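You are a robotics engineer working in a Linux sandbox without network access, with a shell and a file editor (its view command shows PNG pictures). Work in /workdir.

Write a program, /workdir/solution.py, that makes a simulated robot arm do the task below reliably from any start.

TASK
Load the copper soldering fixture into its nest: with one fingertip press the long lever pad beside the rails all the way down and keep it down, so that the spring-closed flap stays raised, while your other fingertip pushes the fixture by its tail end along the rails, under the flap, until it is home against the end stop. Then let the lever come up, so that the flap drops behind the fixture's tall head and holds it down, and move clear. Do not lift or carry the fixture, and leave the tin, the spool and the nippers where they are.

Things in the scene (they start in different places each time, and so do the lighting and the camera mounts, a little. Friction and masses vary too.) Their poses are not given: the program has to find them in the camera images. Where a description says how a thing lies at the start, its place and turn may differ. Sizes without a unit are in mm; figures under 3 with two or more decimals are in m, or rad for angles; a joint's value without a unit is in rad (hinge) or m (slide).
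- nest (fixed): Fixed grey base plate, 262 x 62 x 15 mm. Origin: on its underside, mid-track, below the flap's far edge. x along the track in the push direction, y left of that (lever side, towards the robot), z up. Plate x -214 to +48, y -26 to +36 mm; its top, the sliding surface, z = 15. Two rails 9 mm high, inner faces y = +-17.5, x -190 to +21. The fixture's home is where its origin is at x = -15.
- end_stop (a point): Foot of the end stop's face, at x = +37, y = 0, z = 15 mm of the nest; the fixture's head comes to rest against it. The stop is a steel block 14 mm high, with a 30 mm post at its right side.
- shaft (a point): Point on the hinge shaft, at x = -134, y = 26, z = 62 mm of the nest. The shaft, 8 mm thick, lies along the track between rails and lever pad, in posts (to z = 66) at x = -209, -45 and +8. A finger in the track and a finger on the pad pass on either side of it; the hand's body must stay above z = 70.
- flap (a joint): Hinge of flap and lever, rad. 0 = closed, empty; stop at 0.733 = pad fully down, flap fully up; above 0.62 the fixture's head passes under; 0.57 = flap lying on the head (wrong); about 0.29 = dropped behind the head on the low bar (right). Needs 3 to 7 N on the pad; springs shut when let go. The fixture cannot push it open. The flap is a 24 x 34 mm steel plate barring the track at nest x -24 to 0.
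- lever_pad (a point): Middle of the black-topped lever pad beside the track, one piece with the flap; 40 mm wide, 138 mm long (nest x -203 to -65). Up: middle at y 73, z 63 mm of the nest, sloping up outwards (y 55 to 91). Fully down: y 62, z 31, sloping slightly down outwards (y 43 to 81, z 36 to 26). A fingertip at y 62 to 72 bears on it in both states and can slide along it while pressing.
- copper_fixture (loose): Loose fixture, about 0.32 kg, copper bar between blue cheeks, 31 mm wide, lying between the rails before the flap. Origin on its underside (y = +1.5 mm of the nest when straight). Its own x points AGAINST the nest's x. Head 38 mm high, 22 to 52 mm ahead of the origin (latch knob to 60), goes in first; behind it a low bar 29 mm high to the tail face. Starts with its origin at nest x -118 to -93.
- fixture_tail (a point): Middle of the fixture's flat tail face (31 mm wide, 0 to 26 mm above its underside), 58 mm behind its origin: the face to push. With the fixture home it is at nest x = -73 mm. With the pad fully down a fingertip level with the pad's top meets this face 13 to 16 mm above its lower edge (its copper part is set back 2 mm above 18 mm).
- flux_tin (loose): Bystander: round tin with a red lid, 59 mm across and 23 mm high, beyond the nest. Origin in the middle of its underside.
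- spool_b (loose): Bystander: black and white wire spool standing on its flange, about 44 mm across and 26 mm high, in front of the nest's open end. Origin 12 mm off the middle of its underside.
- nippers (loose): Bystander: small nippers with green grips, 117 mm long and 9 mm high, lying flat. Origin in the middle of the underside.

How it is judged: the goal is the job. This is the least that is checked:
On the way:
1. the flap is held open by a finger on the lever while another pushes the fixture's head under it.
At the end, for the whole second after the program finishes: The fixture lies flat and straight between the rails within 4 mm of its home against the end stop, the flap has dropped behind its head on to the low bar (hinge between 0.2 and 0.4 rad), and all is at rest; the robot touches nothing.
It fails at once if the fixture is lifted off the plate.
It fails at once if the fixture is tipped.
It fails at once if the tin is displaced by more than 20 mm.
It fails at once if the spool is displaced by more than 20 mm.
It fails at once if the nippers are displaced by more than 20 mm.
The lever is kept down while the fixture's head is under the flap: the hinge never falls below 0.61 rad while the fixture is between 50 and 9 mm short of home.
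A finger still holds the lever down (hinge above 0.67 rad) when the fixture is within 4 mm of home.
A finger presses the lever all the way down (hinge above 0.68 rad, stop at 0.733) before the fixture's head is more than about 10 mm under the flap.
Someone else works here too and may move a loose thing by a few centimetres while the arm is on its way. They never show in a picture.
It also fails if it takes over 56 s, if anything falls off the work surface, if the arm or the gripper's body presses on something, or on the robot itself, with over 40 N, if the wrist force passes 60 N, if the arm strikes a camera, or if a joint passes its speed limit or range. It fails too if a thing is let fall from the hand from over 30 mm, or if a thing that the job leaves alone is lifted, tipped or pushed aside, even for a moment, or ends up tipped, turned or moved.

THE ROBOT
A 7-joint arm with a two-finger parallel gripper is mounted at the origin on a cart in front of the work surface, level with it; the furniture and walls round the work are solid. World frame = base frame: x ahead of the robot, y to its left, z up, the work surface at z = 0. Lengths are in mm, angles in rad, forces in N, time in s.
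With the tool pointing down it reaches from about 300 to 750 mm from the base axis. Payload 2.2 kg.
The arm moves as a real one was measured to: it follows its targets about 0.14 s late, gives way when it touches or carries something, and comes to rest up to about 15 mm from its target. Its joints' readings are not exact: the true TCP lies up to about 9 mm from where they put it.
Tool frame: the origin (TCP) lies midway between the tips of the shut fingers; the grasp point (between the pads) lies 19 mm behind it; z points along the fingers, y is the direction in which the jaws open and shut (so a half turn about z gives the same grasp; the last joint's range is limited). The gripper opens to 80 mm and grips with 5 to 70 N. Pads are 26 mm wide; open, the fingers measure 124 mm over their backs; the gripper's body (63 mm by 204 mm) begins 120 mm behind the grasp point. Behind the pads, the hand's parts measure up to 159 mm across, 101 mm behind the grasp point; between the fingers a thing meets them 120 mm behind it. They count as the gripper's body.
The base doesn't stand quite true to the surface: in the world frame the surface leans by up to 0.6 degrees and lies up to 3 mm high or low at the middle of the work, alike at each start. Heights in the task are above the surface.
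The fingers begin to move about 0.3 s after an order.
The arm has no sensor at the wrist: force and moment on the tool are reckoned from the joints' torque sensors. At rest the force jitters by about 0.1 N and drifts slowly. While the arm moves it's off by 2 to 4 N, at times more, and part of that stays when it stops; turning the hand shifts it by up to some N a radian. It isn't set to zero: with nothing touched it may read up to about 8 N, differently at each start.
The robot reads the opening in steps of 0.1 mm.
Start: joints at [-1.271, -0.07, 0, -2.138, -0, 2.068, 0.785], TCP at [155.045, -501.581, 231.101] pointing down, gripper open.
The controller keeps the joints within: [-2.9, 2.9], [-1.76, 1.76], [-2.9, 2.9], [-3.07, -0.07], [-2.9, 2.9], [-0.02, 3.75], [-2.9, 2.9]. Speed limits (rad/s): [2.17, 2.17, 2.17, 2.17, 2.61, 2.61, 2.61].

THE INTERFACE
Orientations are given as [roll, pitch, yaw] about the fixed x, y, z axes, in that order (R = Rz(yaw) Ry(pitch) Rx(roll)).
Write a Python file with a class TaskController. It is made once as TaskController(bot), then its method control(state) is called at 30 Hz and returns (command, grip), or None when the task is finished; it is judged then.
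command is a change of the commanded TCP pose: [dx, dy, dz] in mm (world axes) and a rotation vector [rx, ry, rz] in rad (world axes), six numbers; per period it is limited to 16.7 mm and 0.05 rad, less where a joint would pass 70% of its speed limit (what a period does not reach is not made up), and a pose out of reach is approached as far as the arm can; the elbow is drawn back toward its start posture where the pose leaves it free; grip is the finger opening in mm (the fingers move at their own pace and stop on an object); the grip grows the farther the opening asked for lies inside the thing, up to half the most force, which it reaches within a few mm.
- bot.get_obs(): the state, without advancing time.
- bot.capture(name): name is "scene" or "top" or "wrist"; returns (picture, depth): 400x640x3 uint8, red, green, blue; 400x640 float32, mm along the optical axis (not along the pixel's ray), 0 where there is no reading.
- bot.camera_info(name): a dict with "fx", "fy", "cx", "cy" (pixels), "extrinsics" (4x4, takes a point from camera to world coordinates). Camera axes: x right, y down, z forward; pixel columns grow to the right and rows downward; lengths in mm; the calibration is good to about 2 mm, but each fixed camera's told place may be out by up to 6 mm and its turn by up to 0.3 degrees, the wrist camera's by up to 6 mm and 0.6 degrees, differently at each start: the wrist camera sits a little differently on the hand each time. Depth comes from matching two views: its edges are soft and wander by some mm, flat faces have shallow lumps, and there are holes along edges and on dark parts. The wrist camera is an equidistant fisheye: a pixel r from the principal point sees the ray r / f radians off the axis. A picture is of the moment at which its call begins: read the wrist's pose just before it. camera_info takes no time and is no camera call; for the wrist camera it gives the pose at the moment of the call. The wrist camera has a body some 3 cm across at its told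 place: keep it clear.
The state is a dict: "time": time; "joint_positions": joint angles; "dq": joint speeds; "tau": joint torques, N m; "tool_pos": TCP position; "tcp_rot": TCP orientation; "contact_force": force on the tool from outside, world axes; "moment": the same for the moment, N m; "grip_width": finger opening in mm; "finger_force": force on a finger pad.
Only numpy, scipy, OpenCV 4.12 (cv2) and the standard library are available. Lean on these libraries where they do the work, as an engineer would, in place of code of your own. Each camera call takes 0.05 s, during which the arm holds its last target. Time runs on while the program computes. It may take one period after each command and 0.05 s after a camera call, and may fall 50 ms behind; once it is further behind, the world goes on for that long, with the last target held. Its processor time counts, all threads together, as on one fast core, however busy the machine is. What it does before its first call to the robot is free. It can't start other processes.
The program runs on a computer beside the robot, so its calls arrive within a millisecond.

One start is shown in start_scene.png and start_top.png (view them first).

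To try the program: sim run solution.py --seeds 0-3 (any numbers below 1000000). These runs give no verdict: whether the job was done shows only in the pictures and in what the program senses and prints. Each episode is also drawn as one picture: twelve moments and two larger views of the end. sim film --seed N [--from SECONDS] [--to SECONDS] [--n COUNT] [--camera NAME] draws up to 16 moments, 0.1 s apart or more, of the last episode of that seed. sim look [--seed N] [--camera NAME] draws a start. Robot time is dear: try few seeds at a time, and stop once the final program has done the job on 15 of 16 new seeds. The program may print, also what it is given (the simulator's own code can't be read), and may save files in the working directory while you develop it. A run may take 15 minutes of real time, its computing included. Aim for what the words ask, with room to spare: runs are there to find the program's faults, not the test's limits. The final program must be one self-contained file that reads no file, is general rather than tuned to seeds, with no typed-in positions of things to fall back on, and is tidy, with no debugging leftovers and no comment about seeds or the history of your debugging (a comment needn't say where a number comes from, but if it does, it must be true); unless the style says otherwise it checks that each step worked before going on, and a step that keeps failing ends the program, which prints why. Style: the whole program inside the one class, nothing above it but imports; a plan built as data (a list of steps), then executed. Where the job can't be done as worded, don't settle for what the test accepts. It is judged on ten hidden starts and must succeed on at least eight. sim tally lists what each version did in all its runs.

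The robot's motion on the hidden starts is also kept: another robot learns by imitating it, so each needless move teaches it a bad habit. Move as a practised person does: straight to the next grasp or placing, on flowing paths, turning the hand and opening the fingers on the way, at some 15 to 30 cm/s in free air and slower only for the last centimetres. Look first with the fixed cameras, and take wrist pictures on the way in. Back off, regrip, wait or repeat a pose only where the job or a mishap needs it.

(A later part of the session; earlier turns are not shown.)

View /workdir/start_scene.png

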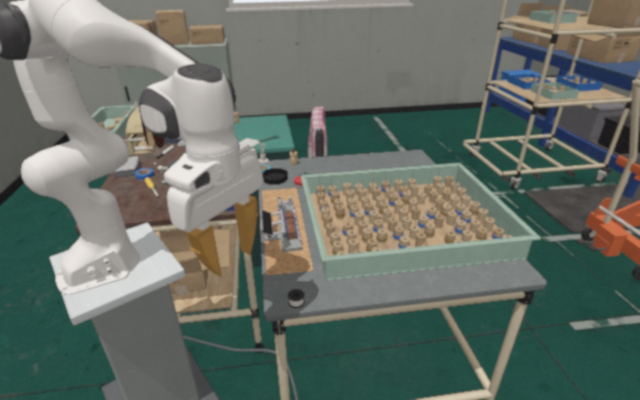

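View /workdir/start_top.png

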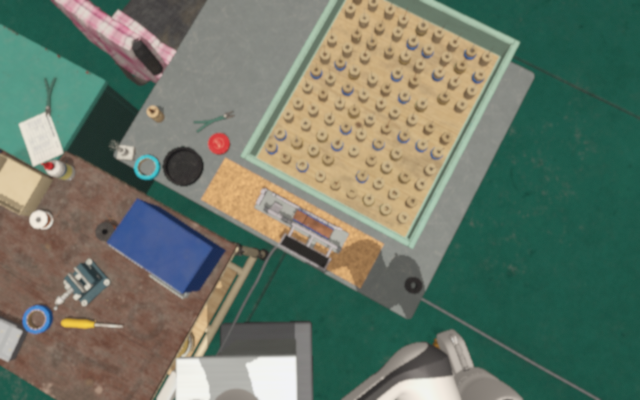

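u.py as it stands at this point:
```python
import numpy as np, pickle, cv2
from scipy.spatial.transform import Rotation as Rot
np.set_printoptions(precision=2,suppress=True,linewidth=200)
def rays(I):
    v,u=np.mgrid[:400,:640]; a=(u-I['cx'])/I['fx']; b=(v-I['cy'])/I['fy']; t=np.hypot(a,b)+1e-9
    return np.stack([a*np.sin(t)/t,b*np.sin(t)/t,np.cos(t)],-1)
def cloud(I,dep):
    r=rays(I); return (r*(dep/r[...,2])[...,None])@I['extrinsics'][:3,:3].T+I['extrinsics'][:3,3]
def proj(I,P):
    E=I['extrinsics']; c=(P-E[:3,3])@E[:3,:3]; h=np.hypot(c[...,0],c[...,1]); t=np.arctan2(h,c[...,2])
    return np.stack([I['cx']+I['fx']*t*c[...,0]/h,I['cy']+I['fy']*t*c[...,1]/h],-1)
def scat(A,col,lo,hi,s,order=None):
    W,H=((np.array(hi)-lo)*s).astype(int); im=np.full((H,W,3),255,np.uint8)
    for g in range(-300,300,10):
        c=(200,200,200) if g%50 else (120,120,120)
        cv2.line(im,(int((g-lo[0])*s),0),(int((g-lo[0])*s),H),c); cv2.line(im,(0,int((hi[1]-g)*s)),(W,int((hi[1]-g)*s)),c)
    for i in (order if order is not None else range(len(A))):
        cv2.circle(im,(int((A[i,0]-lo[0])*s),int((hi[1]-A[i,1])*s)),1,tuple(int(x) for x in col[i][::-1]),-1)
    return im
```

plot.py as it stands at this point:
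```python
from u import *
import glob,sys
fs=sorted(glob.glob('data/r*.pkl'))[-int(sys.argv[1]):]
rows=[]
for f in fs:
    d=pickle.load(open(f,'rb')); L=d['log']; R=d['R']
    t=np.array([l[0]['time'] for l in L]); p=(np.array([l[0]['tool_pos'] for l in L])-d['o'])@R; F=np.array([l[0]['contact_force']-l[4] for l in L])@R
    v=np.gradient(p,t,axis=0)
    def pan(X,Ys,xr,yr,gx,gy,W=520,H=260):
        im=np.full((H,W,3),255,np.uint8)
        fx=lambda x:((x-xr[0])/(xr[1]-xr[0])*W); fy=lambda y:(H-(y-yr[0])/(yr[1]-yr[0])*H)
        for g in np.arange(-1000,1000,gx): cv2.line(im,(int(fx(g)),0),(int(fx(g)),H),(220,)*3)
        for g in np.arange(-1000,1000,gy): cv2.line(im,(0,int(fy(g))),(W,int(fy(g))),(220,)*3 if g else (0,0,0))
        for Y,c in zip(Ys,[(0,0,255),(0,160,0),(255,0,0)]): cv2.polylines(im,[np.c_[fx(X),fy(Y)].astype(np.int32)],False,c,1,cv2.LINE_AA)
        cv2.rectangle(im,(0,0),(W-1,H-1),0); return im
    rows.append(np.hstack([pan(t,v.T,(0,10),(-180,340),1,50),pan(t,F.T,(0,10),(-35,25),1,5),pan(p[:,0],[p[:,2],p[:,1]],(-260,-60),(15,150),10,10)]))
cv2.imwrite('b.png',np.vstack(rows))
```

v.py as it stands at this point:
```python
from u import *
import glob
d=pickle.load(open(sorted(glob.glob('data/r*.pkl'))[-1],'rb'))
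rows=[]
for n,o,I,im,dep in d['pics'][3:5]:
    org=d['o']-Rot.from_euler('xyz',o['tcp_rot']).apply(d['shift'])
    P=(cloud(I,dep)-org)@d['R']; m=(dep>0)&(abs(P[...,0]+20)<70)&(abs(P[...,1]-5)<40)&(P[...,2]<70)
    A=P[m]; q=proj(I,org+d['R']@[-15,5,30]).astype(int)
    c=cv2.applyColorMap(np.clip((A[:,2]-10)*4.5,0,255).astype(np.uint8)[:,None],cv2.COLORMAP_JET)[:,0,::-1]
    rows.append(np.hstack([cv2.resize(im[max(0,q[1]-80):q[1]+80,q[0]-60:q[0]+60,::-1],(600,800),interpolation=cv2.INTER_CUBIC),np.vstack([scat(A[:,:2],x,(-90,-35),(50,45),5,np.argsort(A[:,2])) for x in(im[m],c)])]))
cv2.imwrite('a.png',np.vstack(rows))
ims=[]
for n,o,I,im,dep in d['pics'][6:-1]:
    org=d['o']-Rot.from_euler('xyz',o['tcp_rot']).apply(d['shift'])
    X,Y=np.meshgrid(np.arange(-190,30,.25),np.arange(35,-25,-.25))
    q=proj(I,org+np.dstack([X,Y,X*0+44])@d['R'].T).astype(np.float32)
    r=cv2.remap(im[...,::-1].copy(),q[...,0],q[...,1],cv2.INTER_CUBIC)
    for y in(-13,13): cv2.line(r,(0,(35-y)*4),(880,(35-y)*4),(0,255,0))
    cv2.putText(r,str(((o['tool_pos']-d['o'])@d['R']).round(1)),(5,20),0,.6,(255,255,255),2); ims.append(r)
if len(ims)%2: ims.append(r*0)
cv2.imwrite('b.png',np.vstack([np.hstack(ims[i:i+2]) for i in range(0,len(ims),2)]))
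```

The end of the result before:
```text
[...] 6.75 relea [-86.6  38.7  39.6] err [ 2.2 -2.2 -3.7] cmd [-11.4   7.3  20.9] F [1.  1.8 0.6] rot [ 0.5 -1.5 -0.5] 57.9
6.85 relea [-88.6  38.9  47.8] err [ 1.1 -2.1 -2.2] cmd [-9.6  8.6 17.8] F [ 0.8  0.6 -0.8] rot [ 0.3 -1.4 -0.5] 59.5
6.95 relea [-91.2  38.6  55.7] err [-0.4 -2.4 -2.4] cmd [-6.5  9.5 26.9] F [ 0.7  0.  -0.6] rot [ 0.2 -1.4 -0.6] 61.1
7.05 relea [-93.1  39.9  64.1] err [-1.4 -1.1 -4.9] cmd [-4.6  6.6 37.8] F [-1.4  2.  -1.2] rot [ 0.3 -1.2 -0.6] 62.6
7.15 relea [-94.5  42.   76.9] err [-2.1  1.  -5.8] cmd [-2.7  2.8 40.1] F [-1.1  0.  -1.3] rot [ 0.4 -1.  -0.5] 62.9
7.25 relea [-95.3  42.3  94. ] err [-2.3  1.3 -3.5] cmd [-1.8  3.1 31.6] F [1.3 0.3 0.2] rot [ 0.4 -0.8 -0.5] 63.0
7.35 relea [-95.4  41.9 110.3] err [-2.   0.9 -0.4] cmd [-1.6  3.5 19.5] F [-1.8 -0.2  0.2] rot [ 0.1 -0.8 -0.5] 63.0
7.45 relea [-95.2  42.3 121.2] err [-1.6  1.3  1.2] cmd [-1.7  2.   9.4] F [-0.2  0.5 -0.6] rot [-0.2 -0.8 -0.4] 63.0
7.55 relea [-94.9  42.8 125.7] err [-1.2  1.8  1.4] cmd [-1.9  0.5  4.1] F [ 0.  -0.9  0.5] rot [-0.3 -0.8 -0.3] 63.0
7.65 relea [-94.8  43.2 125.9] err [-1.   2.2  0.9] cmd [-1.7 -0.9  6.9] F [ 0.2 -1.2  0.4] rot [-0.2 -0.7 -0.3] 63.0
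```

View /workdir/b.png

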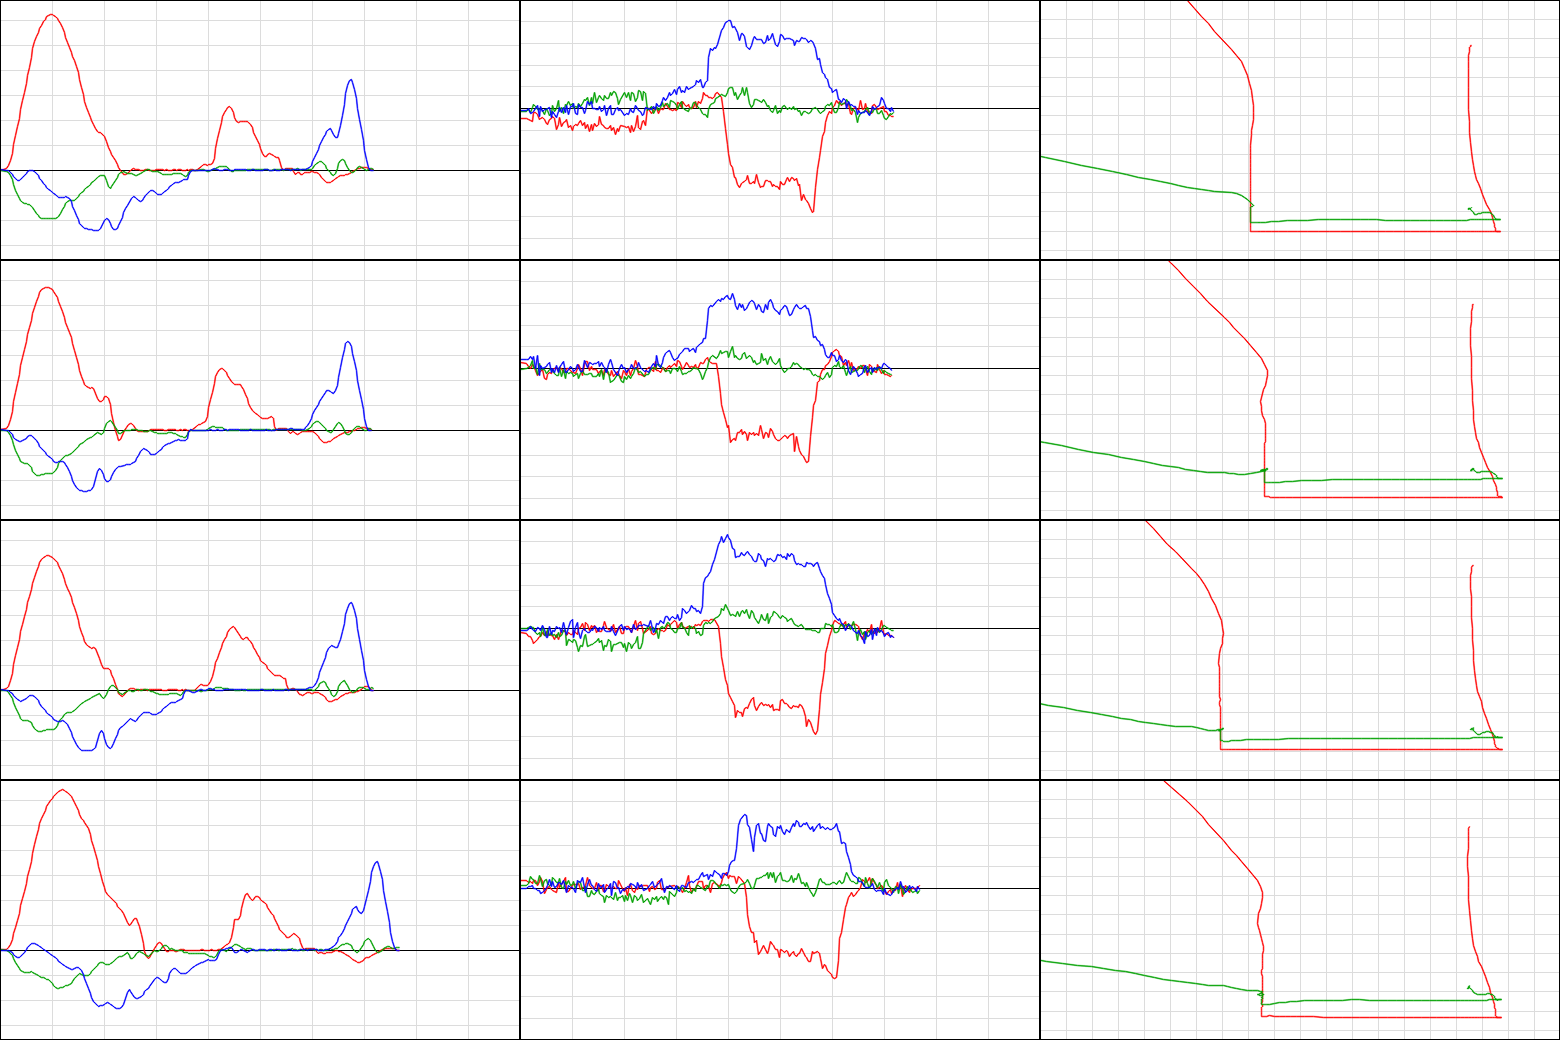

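```bash
cd /workdir; cat > fin.py <<'E'
from u import *
import glob,sys
ims=[]
for f in sorted(glob.glob('data/r*.pkl'))[-int(sys.argv[1]):]:
    d=pickle.load(open(f,'rb')); n,o,I,im,dep=d['pics'][-1]
    org=d['o']-Rot.from_euler('xyz',o['tcp_rot']).apply(d['shift'])
    X,Y=np.meshgrid(np.arange(-110,70,.25),np.arange(40,-30,-.25))
    q=proj(I,org+np.dstack([X,Y,X*0+44])@d['R'].T).astype(np.float32)
    r=cv2.remap(im[...,::-1].copy(),q[...,0],q[...,1],cv2.INTER_CUBIC)
    for y in(-15.5,15.5): cv2.line(r,(0,int((40-y)*4)),(880,int((40-y)*4)),(0,255,0))
    cv2.line(r,(39*4,0),(39*4,400),(0,255,0)); ims.append(r)
if len(ims)%2: ims.append(r*0)
cv2.imwrite('a.png',np.vstack([np.hstack(ims[i:i+2]) for i in range(0,len(ims),2)]))
E
python3 fin.py 4
cp dev.py dev2.py; cat >> dev2.py <<'E'
Dev=TaskController
class TaskController(Dev):
    REARMOST_PRESS=-155.
    def find_from_wrist(s):
        super().find_from_wrist(); s.tail+=28
E
cp dev.py dev3.py; cat >> dev3.py <<'E'
Dev=TaskController
class TaskController(Dev):
    def once(s,k):
        if not hasattr(s,k): setattr(s,k,1); raise s.Failure('forced')
    def check_lever_down(s): s.once('a'); super().check_lever_down()
    def check_home(s): s.once('b'); super().check_home()
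    def check_latched(s): super().check_latched(); s.once('c')
E
sim run dev2.py --seeds 7; sim run dev3.py --seeds 8; python3 plot.py 2
```

View /workdir/a.png

View /workdir/b.png

```text
seed 7: ran (8.98 s)
  peaks (forces smoothed over 0.04 s; joint_speed as a share of its limit): {'wrist_N': 23.87, 'joint_speed': 0.56}
  printed:
    [-1.31  2.68  0.  ]
    0.10 find o [ 548.32 -131.01    0.  ] hd 62.76 tail -155.4 hand [-509.44  180.1   231.28] F [-0.8  -1.03 -0.1 ]
    1.92 approach o [ 546.44 -135.3     4.57] hd 62.59 tail -126.8 hand [-184.63   38.72  123.85] F [-3.29 -2.02 -0.9 ]
    2.57 line up o [ 546.44 -135.3     4.57] hd 62.59 tail -154.7 hand [-145.45   41.17   78.96] F [-1.92 -1.24  0.54]
    step 'line up' failed: the hand is off by 18.7, 0.2 mm
    3.18 line up o [ 546.44 -135.3     4.57] hd 62.59 tail -155.0 hand [-162.83   42.13   80.04] F [-3.36 -1.94 -0.72]
       hinge 0.753
    4.50 press o [ 546.44 -135.3     4.57] hd 62.59 tail -155.0 hand [-161.82   34.93   28.75] F [ 3.8   1.39 15.71]
    6.03 push o [ 546.44 -135.3     4.57] hd 62.59 tail -155.0 hand [-83.7   36.31  28.14] F [-18.27  -0.57  13.64]
       hinge 0.266
    fixture loaded: tail +1.2 mm from home, hinge at 0.27 rad
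    7.68 release o [ 546.44 -135.3     4.57] hd 62.59 tail -71.8 hand [-95.65  41.22 126.66] F [ 0.7  -0.22  0.48]
    log 1799218439_1918
seed 7 drawn, picture: /workdir/pics/film_34_7.png
1 run
seed 8: ran (17.2 s)
  peaks (forces smoothed over 0.04 s; joint_speed as a share of its limit): {'wrist_N': 27.41, 'joint_speed': 0.52}
  printed:
    [-0.4   2.79  0.  ]
    0.10 find o [596.25 -48.89   0.  ] hd 59.58 tail -174.1 hand [-613.72  151.32  231.28] F [-1.32 -0.16  1.66]
    2.25 approach o [597.91 -53.52   6.63] hd 58.96 tail -173.4 hand [-206.11   40.84  124.12] F [3.13 4.1  0.95]
    2.77 line up o [597.91 -53.52   6.63] hd 58.96 tail -172.8 hand [-191.03   39.96   76.98] F [2.02 4.6  2.15]
    4.10 press o [597.91 -53.52   6.63] hd 58.96 tail -172.8 hand [-190.02   34.27   26.63] F [ 1.04  1.82 14.61]
    step 'press' failed: forced
    6.28 line up o [597.91 -53.52   6.63] hd 58.96 tail -172.5 hand [-192.8    44.38   78.47] F [ 0.78 -0.53 -1.23]
       hinge 0.734
    7.63 press o [597.91 -53.52   6.63] hd 58.96 tail -172.5 hand [-190.23   34.74   26.46] F [-0.6   2.56 16.75]
    9.67 push o [597.91 -53.52   6.63] hd 58.96 tail -172.5 hand [-81.45  37.09  26.62] F [-17.85   4.22  14.04]
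    step 'push' failed: forced
    10.20 push o [597.91 -53.52   6.63] hd 58.96 tail -172.5 hand [-80.87  37.09  26.73] F [-23.6    3.58  14.96]
       hinge 0.271
    fixture loaded: tail +0.5 mm from home, hinge at 0.27 rad
    11.88 release o [597.91 -53.52   6.63] hd 58.96 tail -72.5 hand [-93.63  43.46 125.93] F [-1.29  0.44  0.57]
    step 'release' failed: forced
    12.33 line up o [597.91 -53.52   6.63] hd 58.96 tail -72.9 hand [-94.09  44.24  78.05] F [-0.44  0.15  0.97]
       hinge 0.749
    13.68 press o [597.91 -53.52   6.63] hd 58.96 tail -72.9 hand [-91.21  34.62  27.21] F [-1.11  2.8  15.17]
    14.22 push o [597.91 -53.52   6.63] hd 58.96 tail -72.9 hand [-81.92  36.46  26.98] F [-14.35   1.38  13.63]
       hinge 0.279
    fixture loaded: tail +1.1 mm from home, hinge at 0.28 rad
    15.90 release o [597.91 -53.52   6.63] hd 58.96 tail -71.9 hand [-94.51  43.46 125.92] F [ 0.25 -1.01 -0.14]
    log 1799218507_1937
seed 8 drawn, picture: /workdir/pics/film_35_8.png
1 run
```

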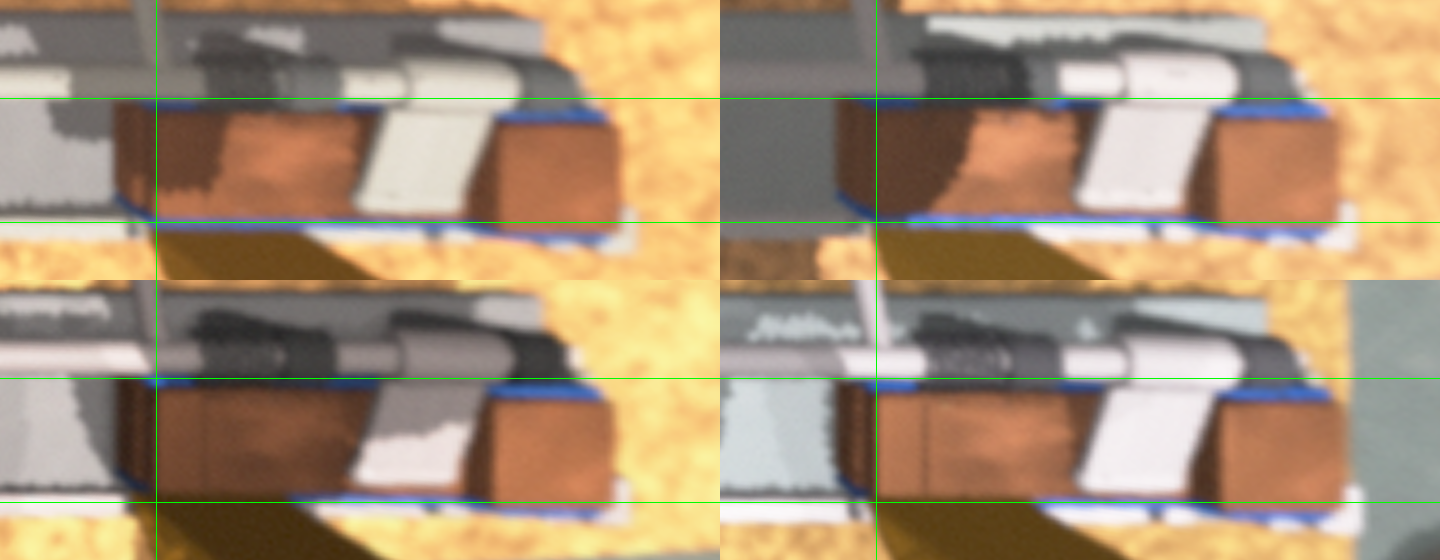

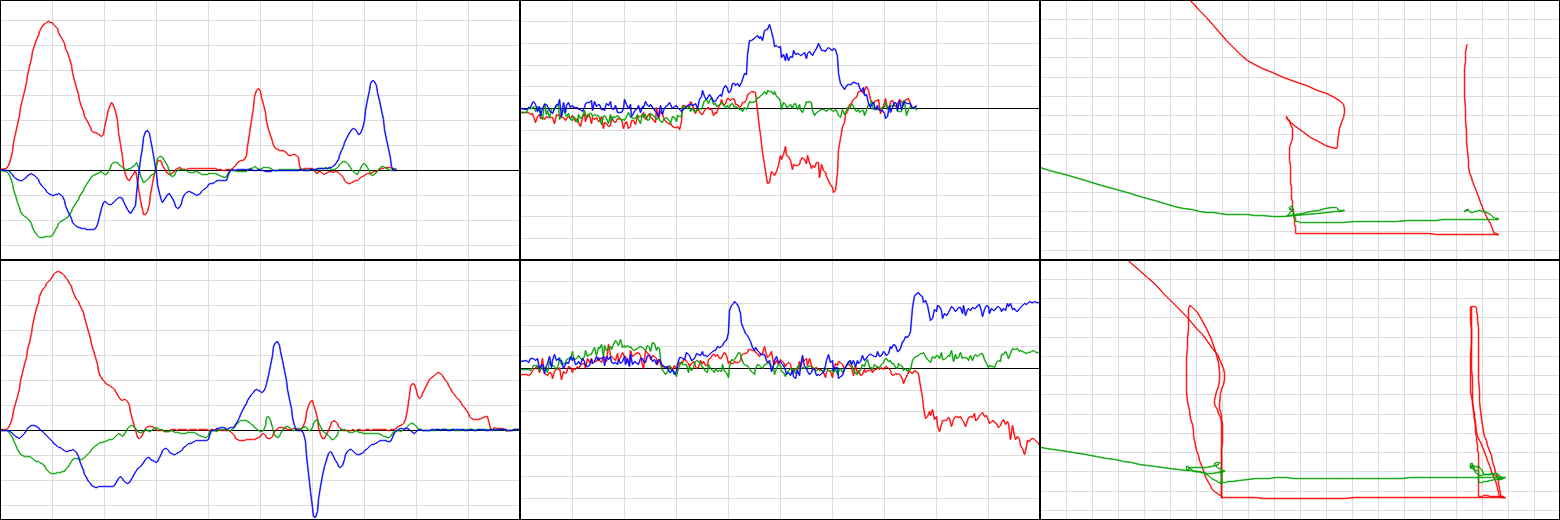

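```bash
cd /workdir; cat > v.py <<'E'
from u import *
import glob
np.set_printoptions(precision=1)
for f in sorted(glob.glob('data/r*.pkl'))[-11:]:
    d=pickle.load(open(f,'rb')); out=''
    for n,o,I,im,dep in d['pics'][2:4]+d['pics'][-1:]:
        org=d['o']-Rot.from_euler('xyz',o['tcp_rot']).apply(d['shift'])
        P=((cloud(I,dep)-org)@d['R'])[dep>0]
        out+=' | '+str((o['tool_pos']-d['o'])@d['R'])
        for ym in (13,15):
            m=(P>[-225,-10,22]).all(1)&(P<[-55,ym,36]).all(1); out+=' %d %.1f'%(m.sum(),np.median(P[m,0]))
    print(out)
E
python3 v.py
```

```text
 | [-188.    52.3  131.2] 164 -161.7 166 -161.8 | [-178.7   44.1   79.1] 156 -161.5 162 -161.6 | [-94.7  42.6 126.7] 243 -72.8 262 -75.0
 | [-193.5   41.2  127.7] 175 -157.4 190 -157.4 | [-174.1   42.7   82. ] 191 -156.7 204 -156.8 | [-94.   42.7 126.8] 238 -72.8 259 -72.9
 | [-193.6   45.1  128. ] 184 -159.1 189 -159.2 | [-175.2   40.3   80.7] 165 -157.9 181 -158.1 | [-94.2  44.9 126.1] 240 -72.6 262 -77.8
 | [-199.6   45.3  135.1] 129 -175.5 134 -175.5 | [-187.6   38.9  112.5] 159 -175.1 202 -175.1 | [-94.3  42.2 126.7] 173 -73.0 249 -73.6
 | [-207.9   44.3  133.4] 154 -173.4 159 -173.5 | [45.7 23.4 83.7] 119 -60.6 283 -81.0 | [-93.4  42.  126.8] 219 -72.0 257 -72.5
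 | [-192.8   50.8  133.6] 147 -161.6 156 -161.7 | [-178.8   42.6   79.9] 193 -161.8 209 -161.8 | [-94.2  42.2 126.4] 267 -74.1 276 -78.4
 | [-195.5   39.9  128.4] 167 -157.3 205 -157.4 | [-174.1   41.2   82.5] 194 -156.4 205 -156.4 | [-93.3  41.6 126.6] 216 -72.6 245 -73.1
 | [-208.    42.9  133.4] 156 -173.9 165 -174.0 | [-190.9   40.9   80.9] 169 -173.6 177 -173.7 | [-93.4  42.1 126.5] 211 -72.2 258 -72.6
 | [-195.1   43.4  127.1] 194 -159.1 213 -159.1 | [-175.8   38.8   80.9] 220 -157.9 246 -158.0 | [-94.8  43.4 125.9] 248 -74.1 263 -82.3
 | [-188.3   38.9  129.1] 153 -154.8 175 -154.8 | [-144.8   40.9   83.4] 224 -154.7 228 -154.8 | [-95.6  41.1 126.7] 223 -71.8 250 -72.1
 | [-210.1   41.5  129.6] 166 -173.4 181 -173.4 | [-190.6   40.1   80.5] 198 -172.8 201 -172.9 | [-94.5  43.2 125.9] 237 -71.9 254 -72.0
```

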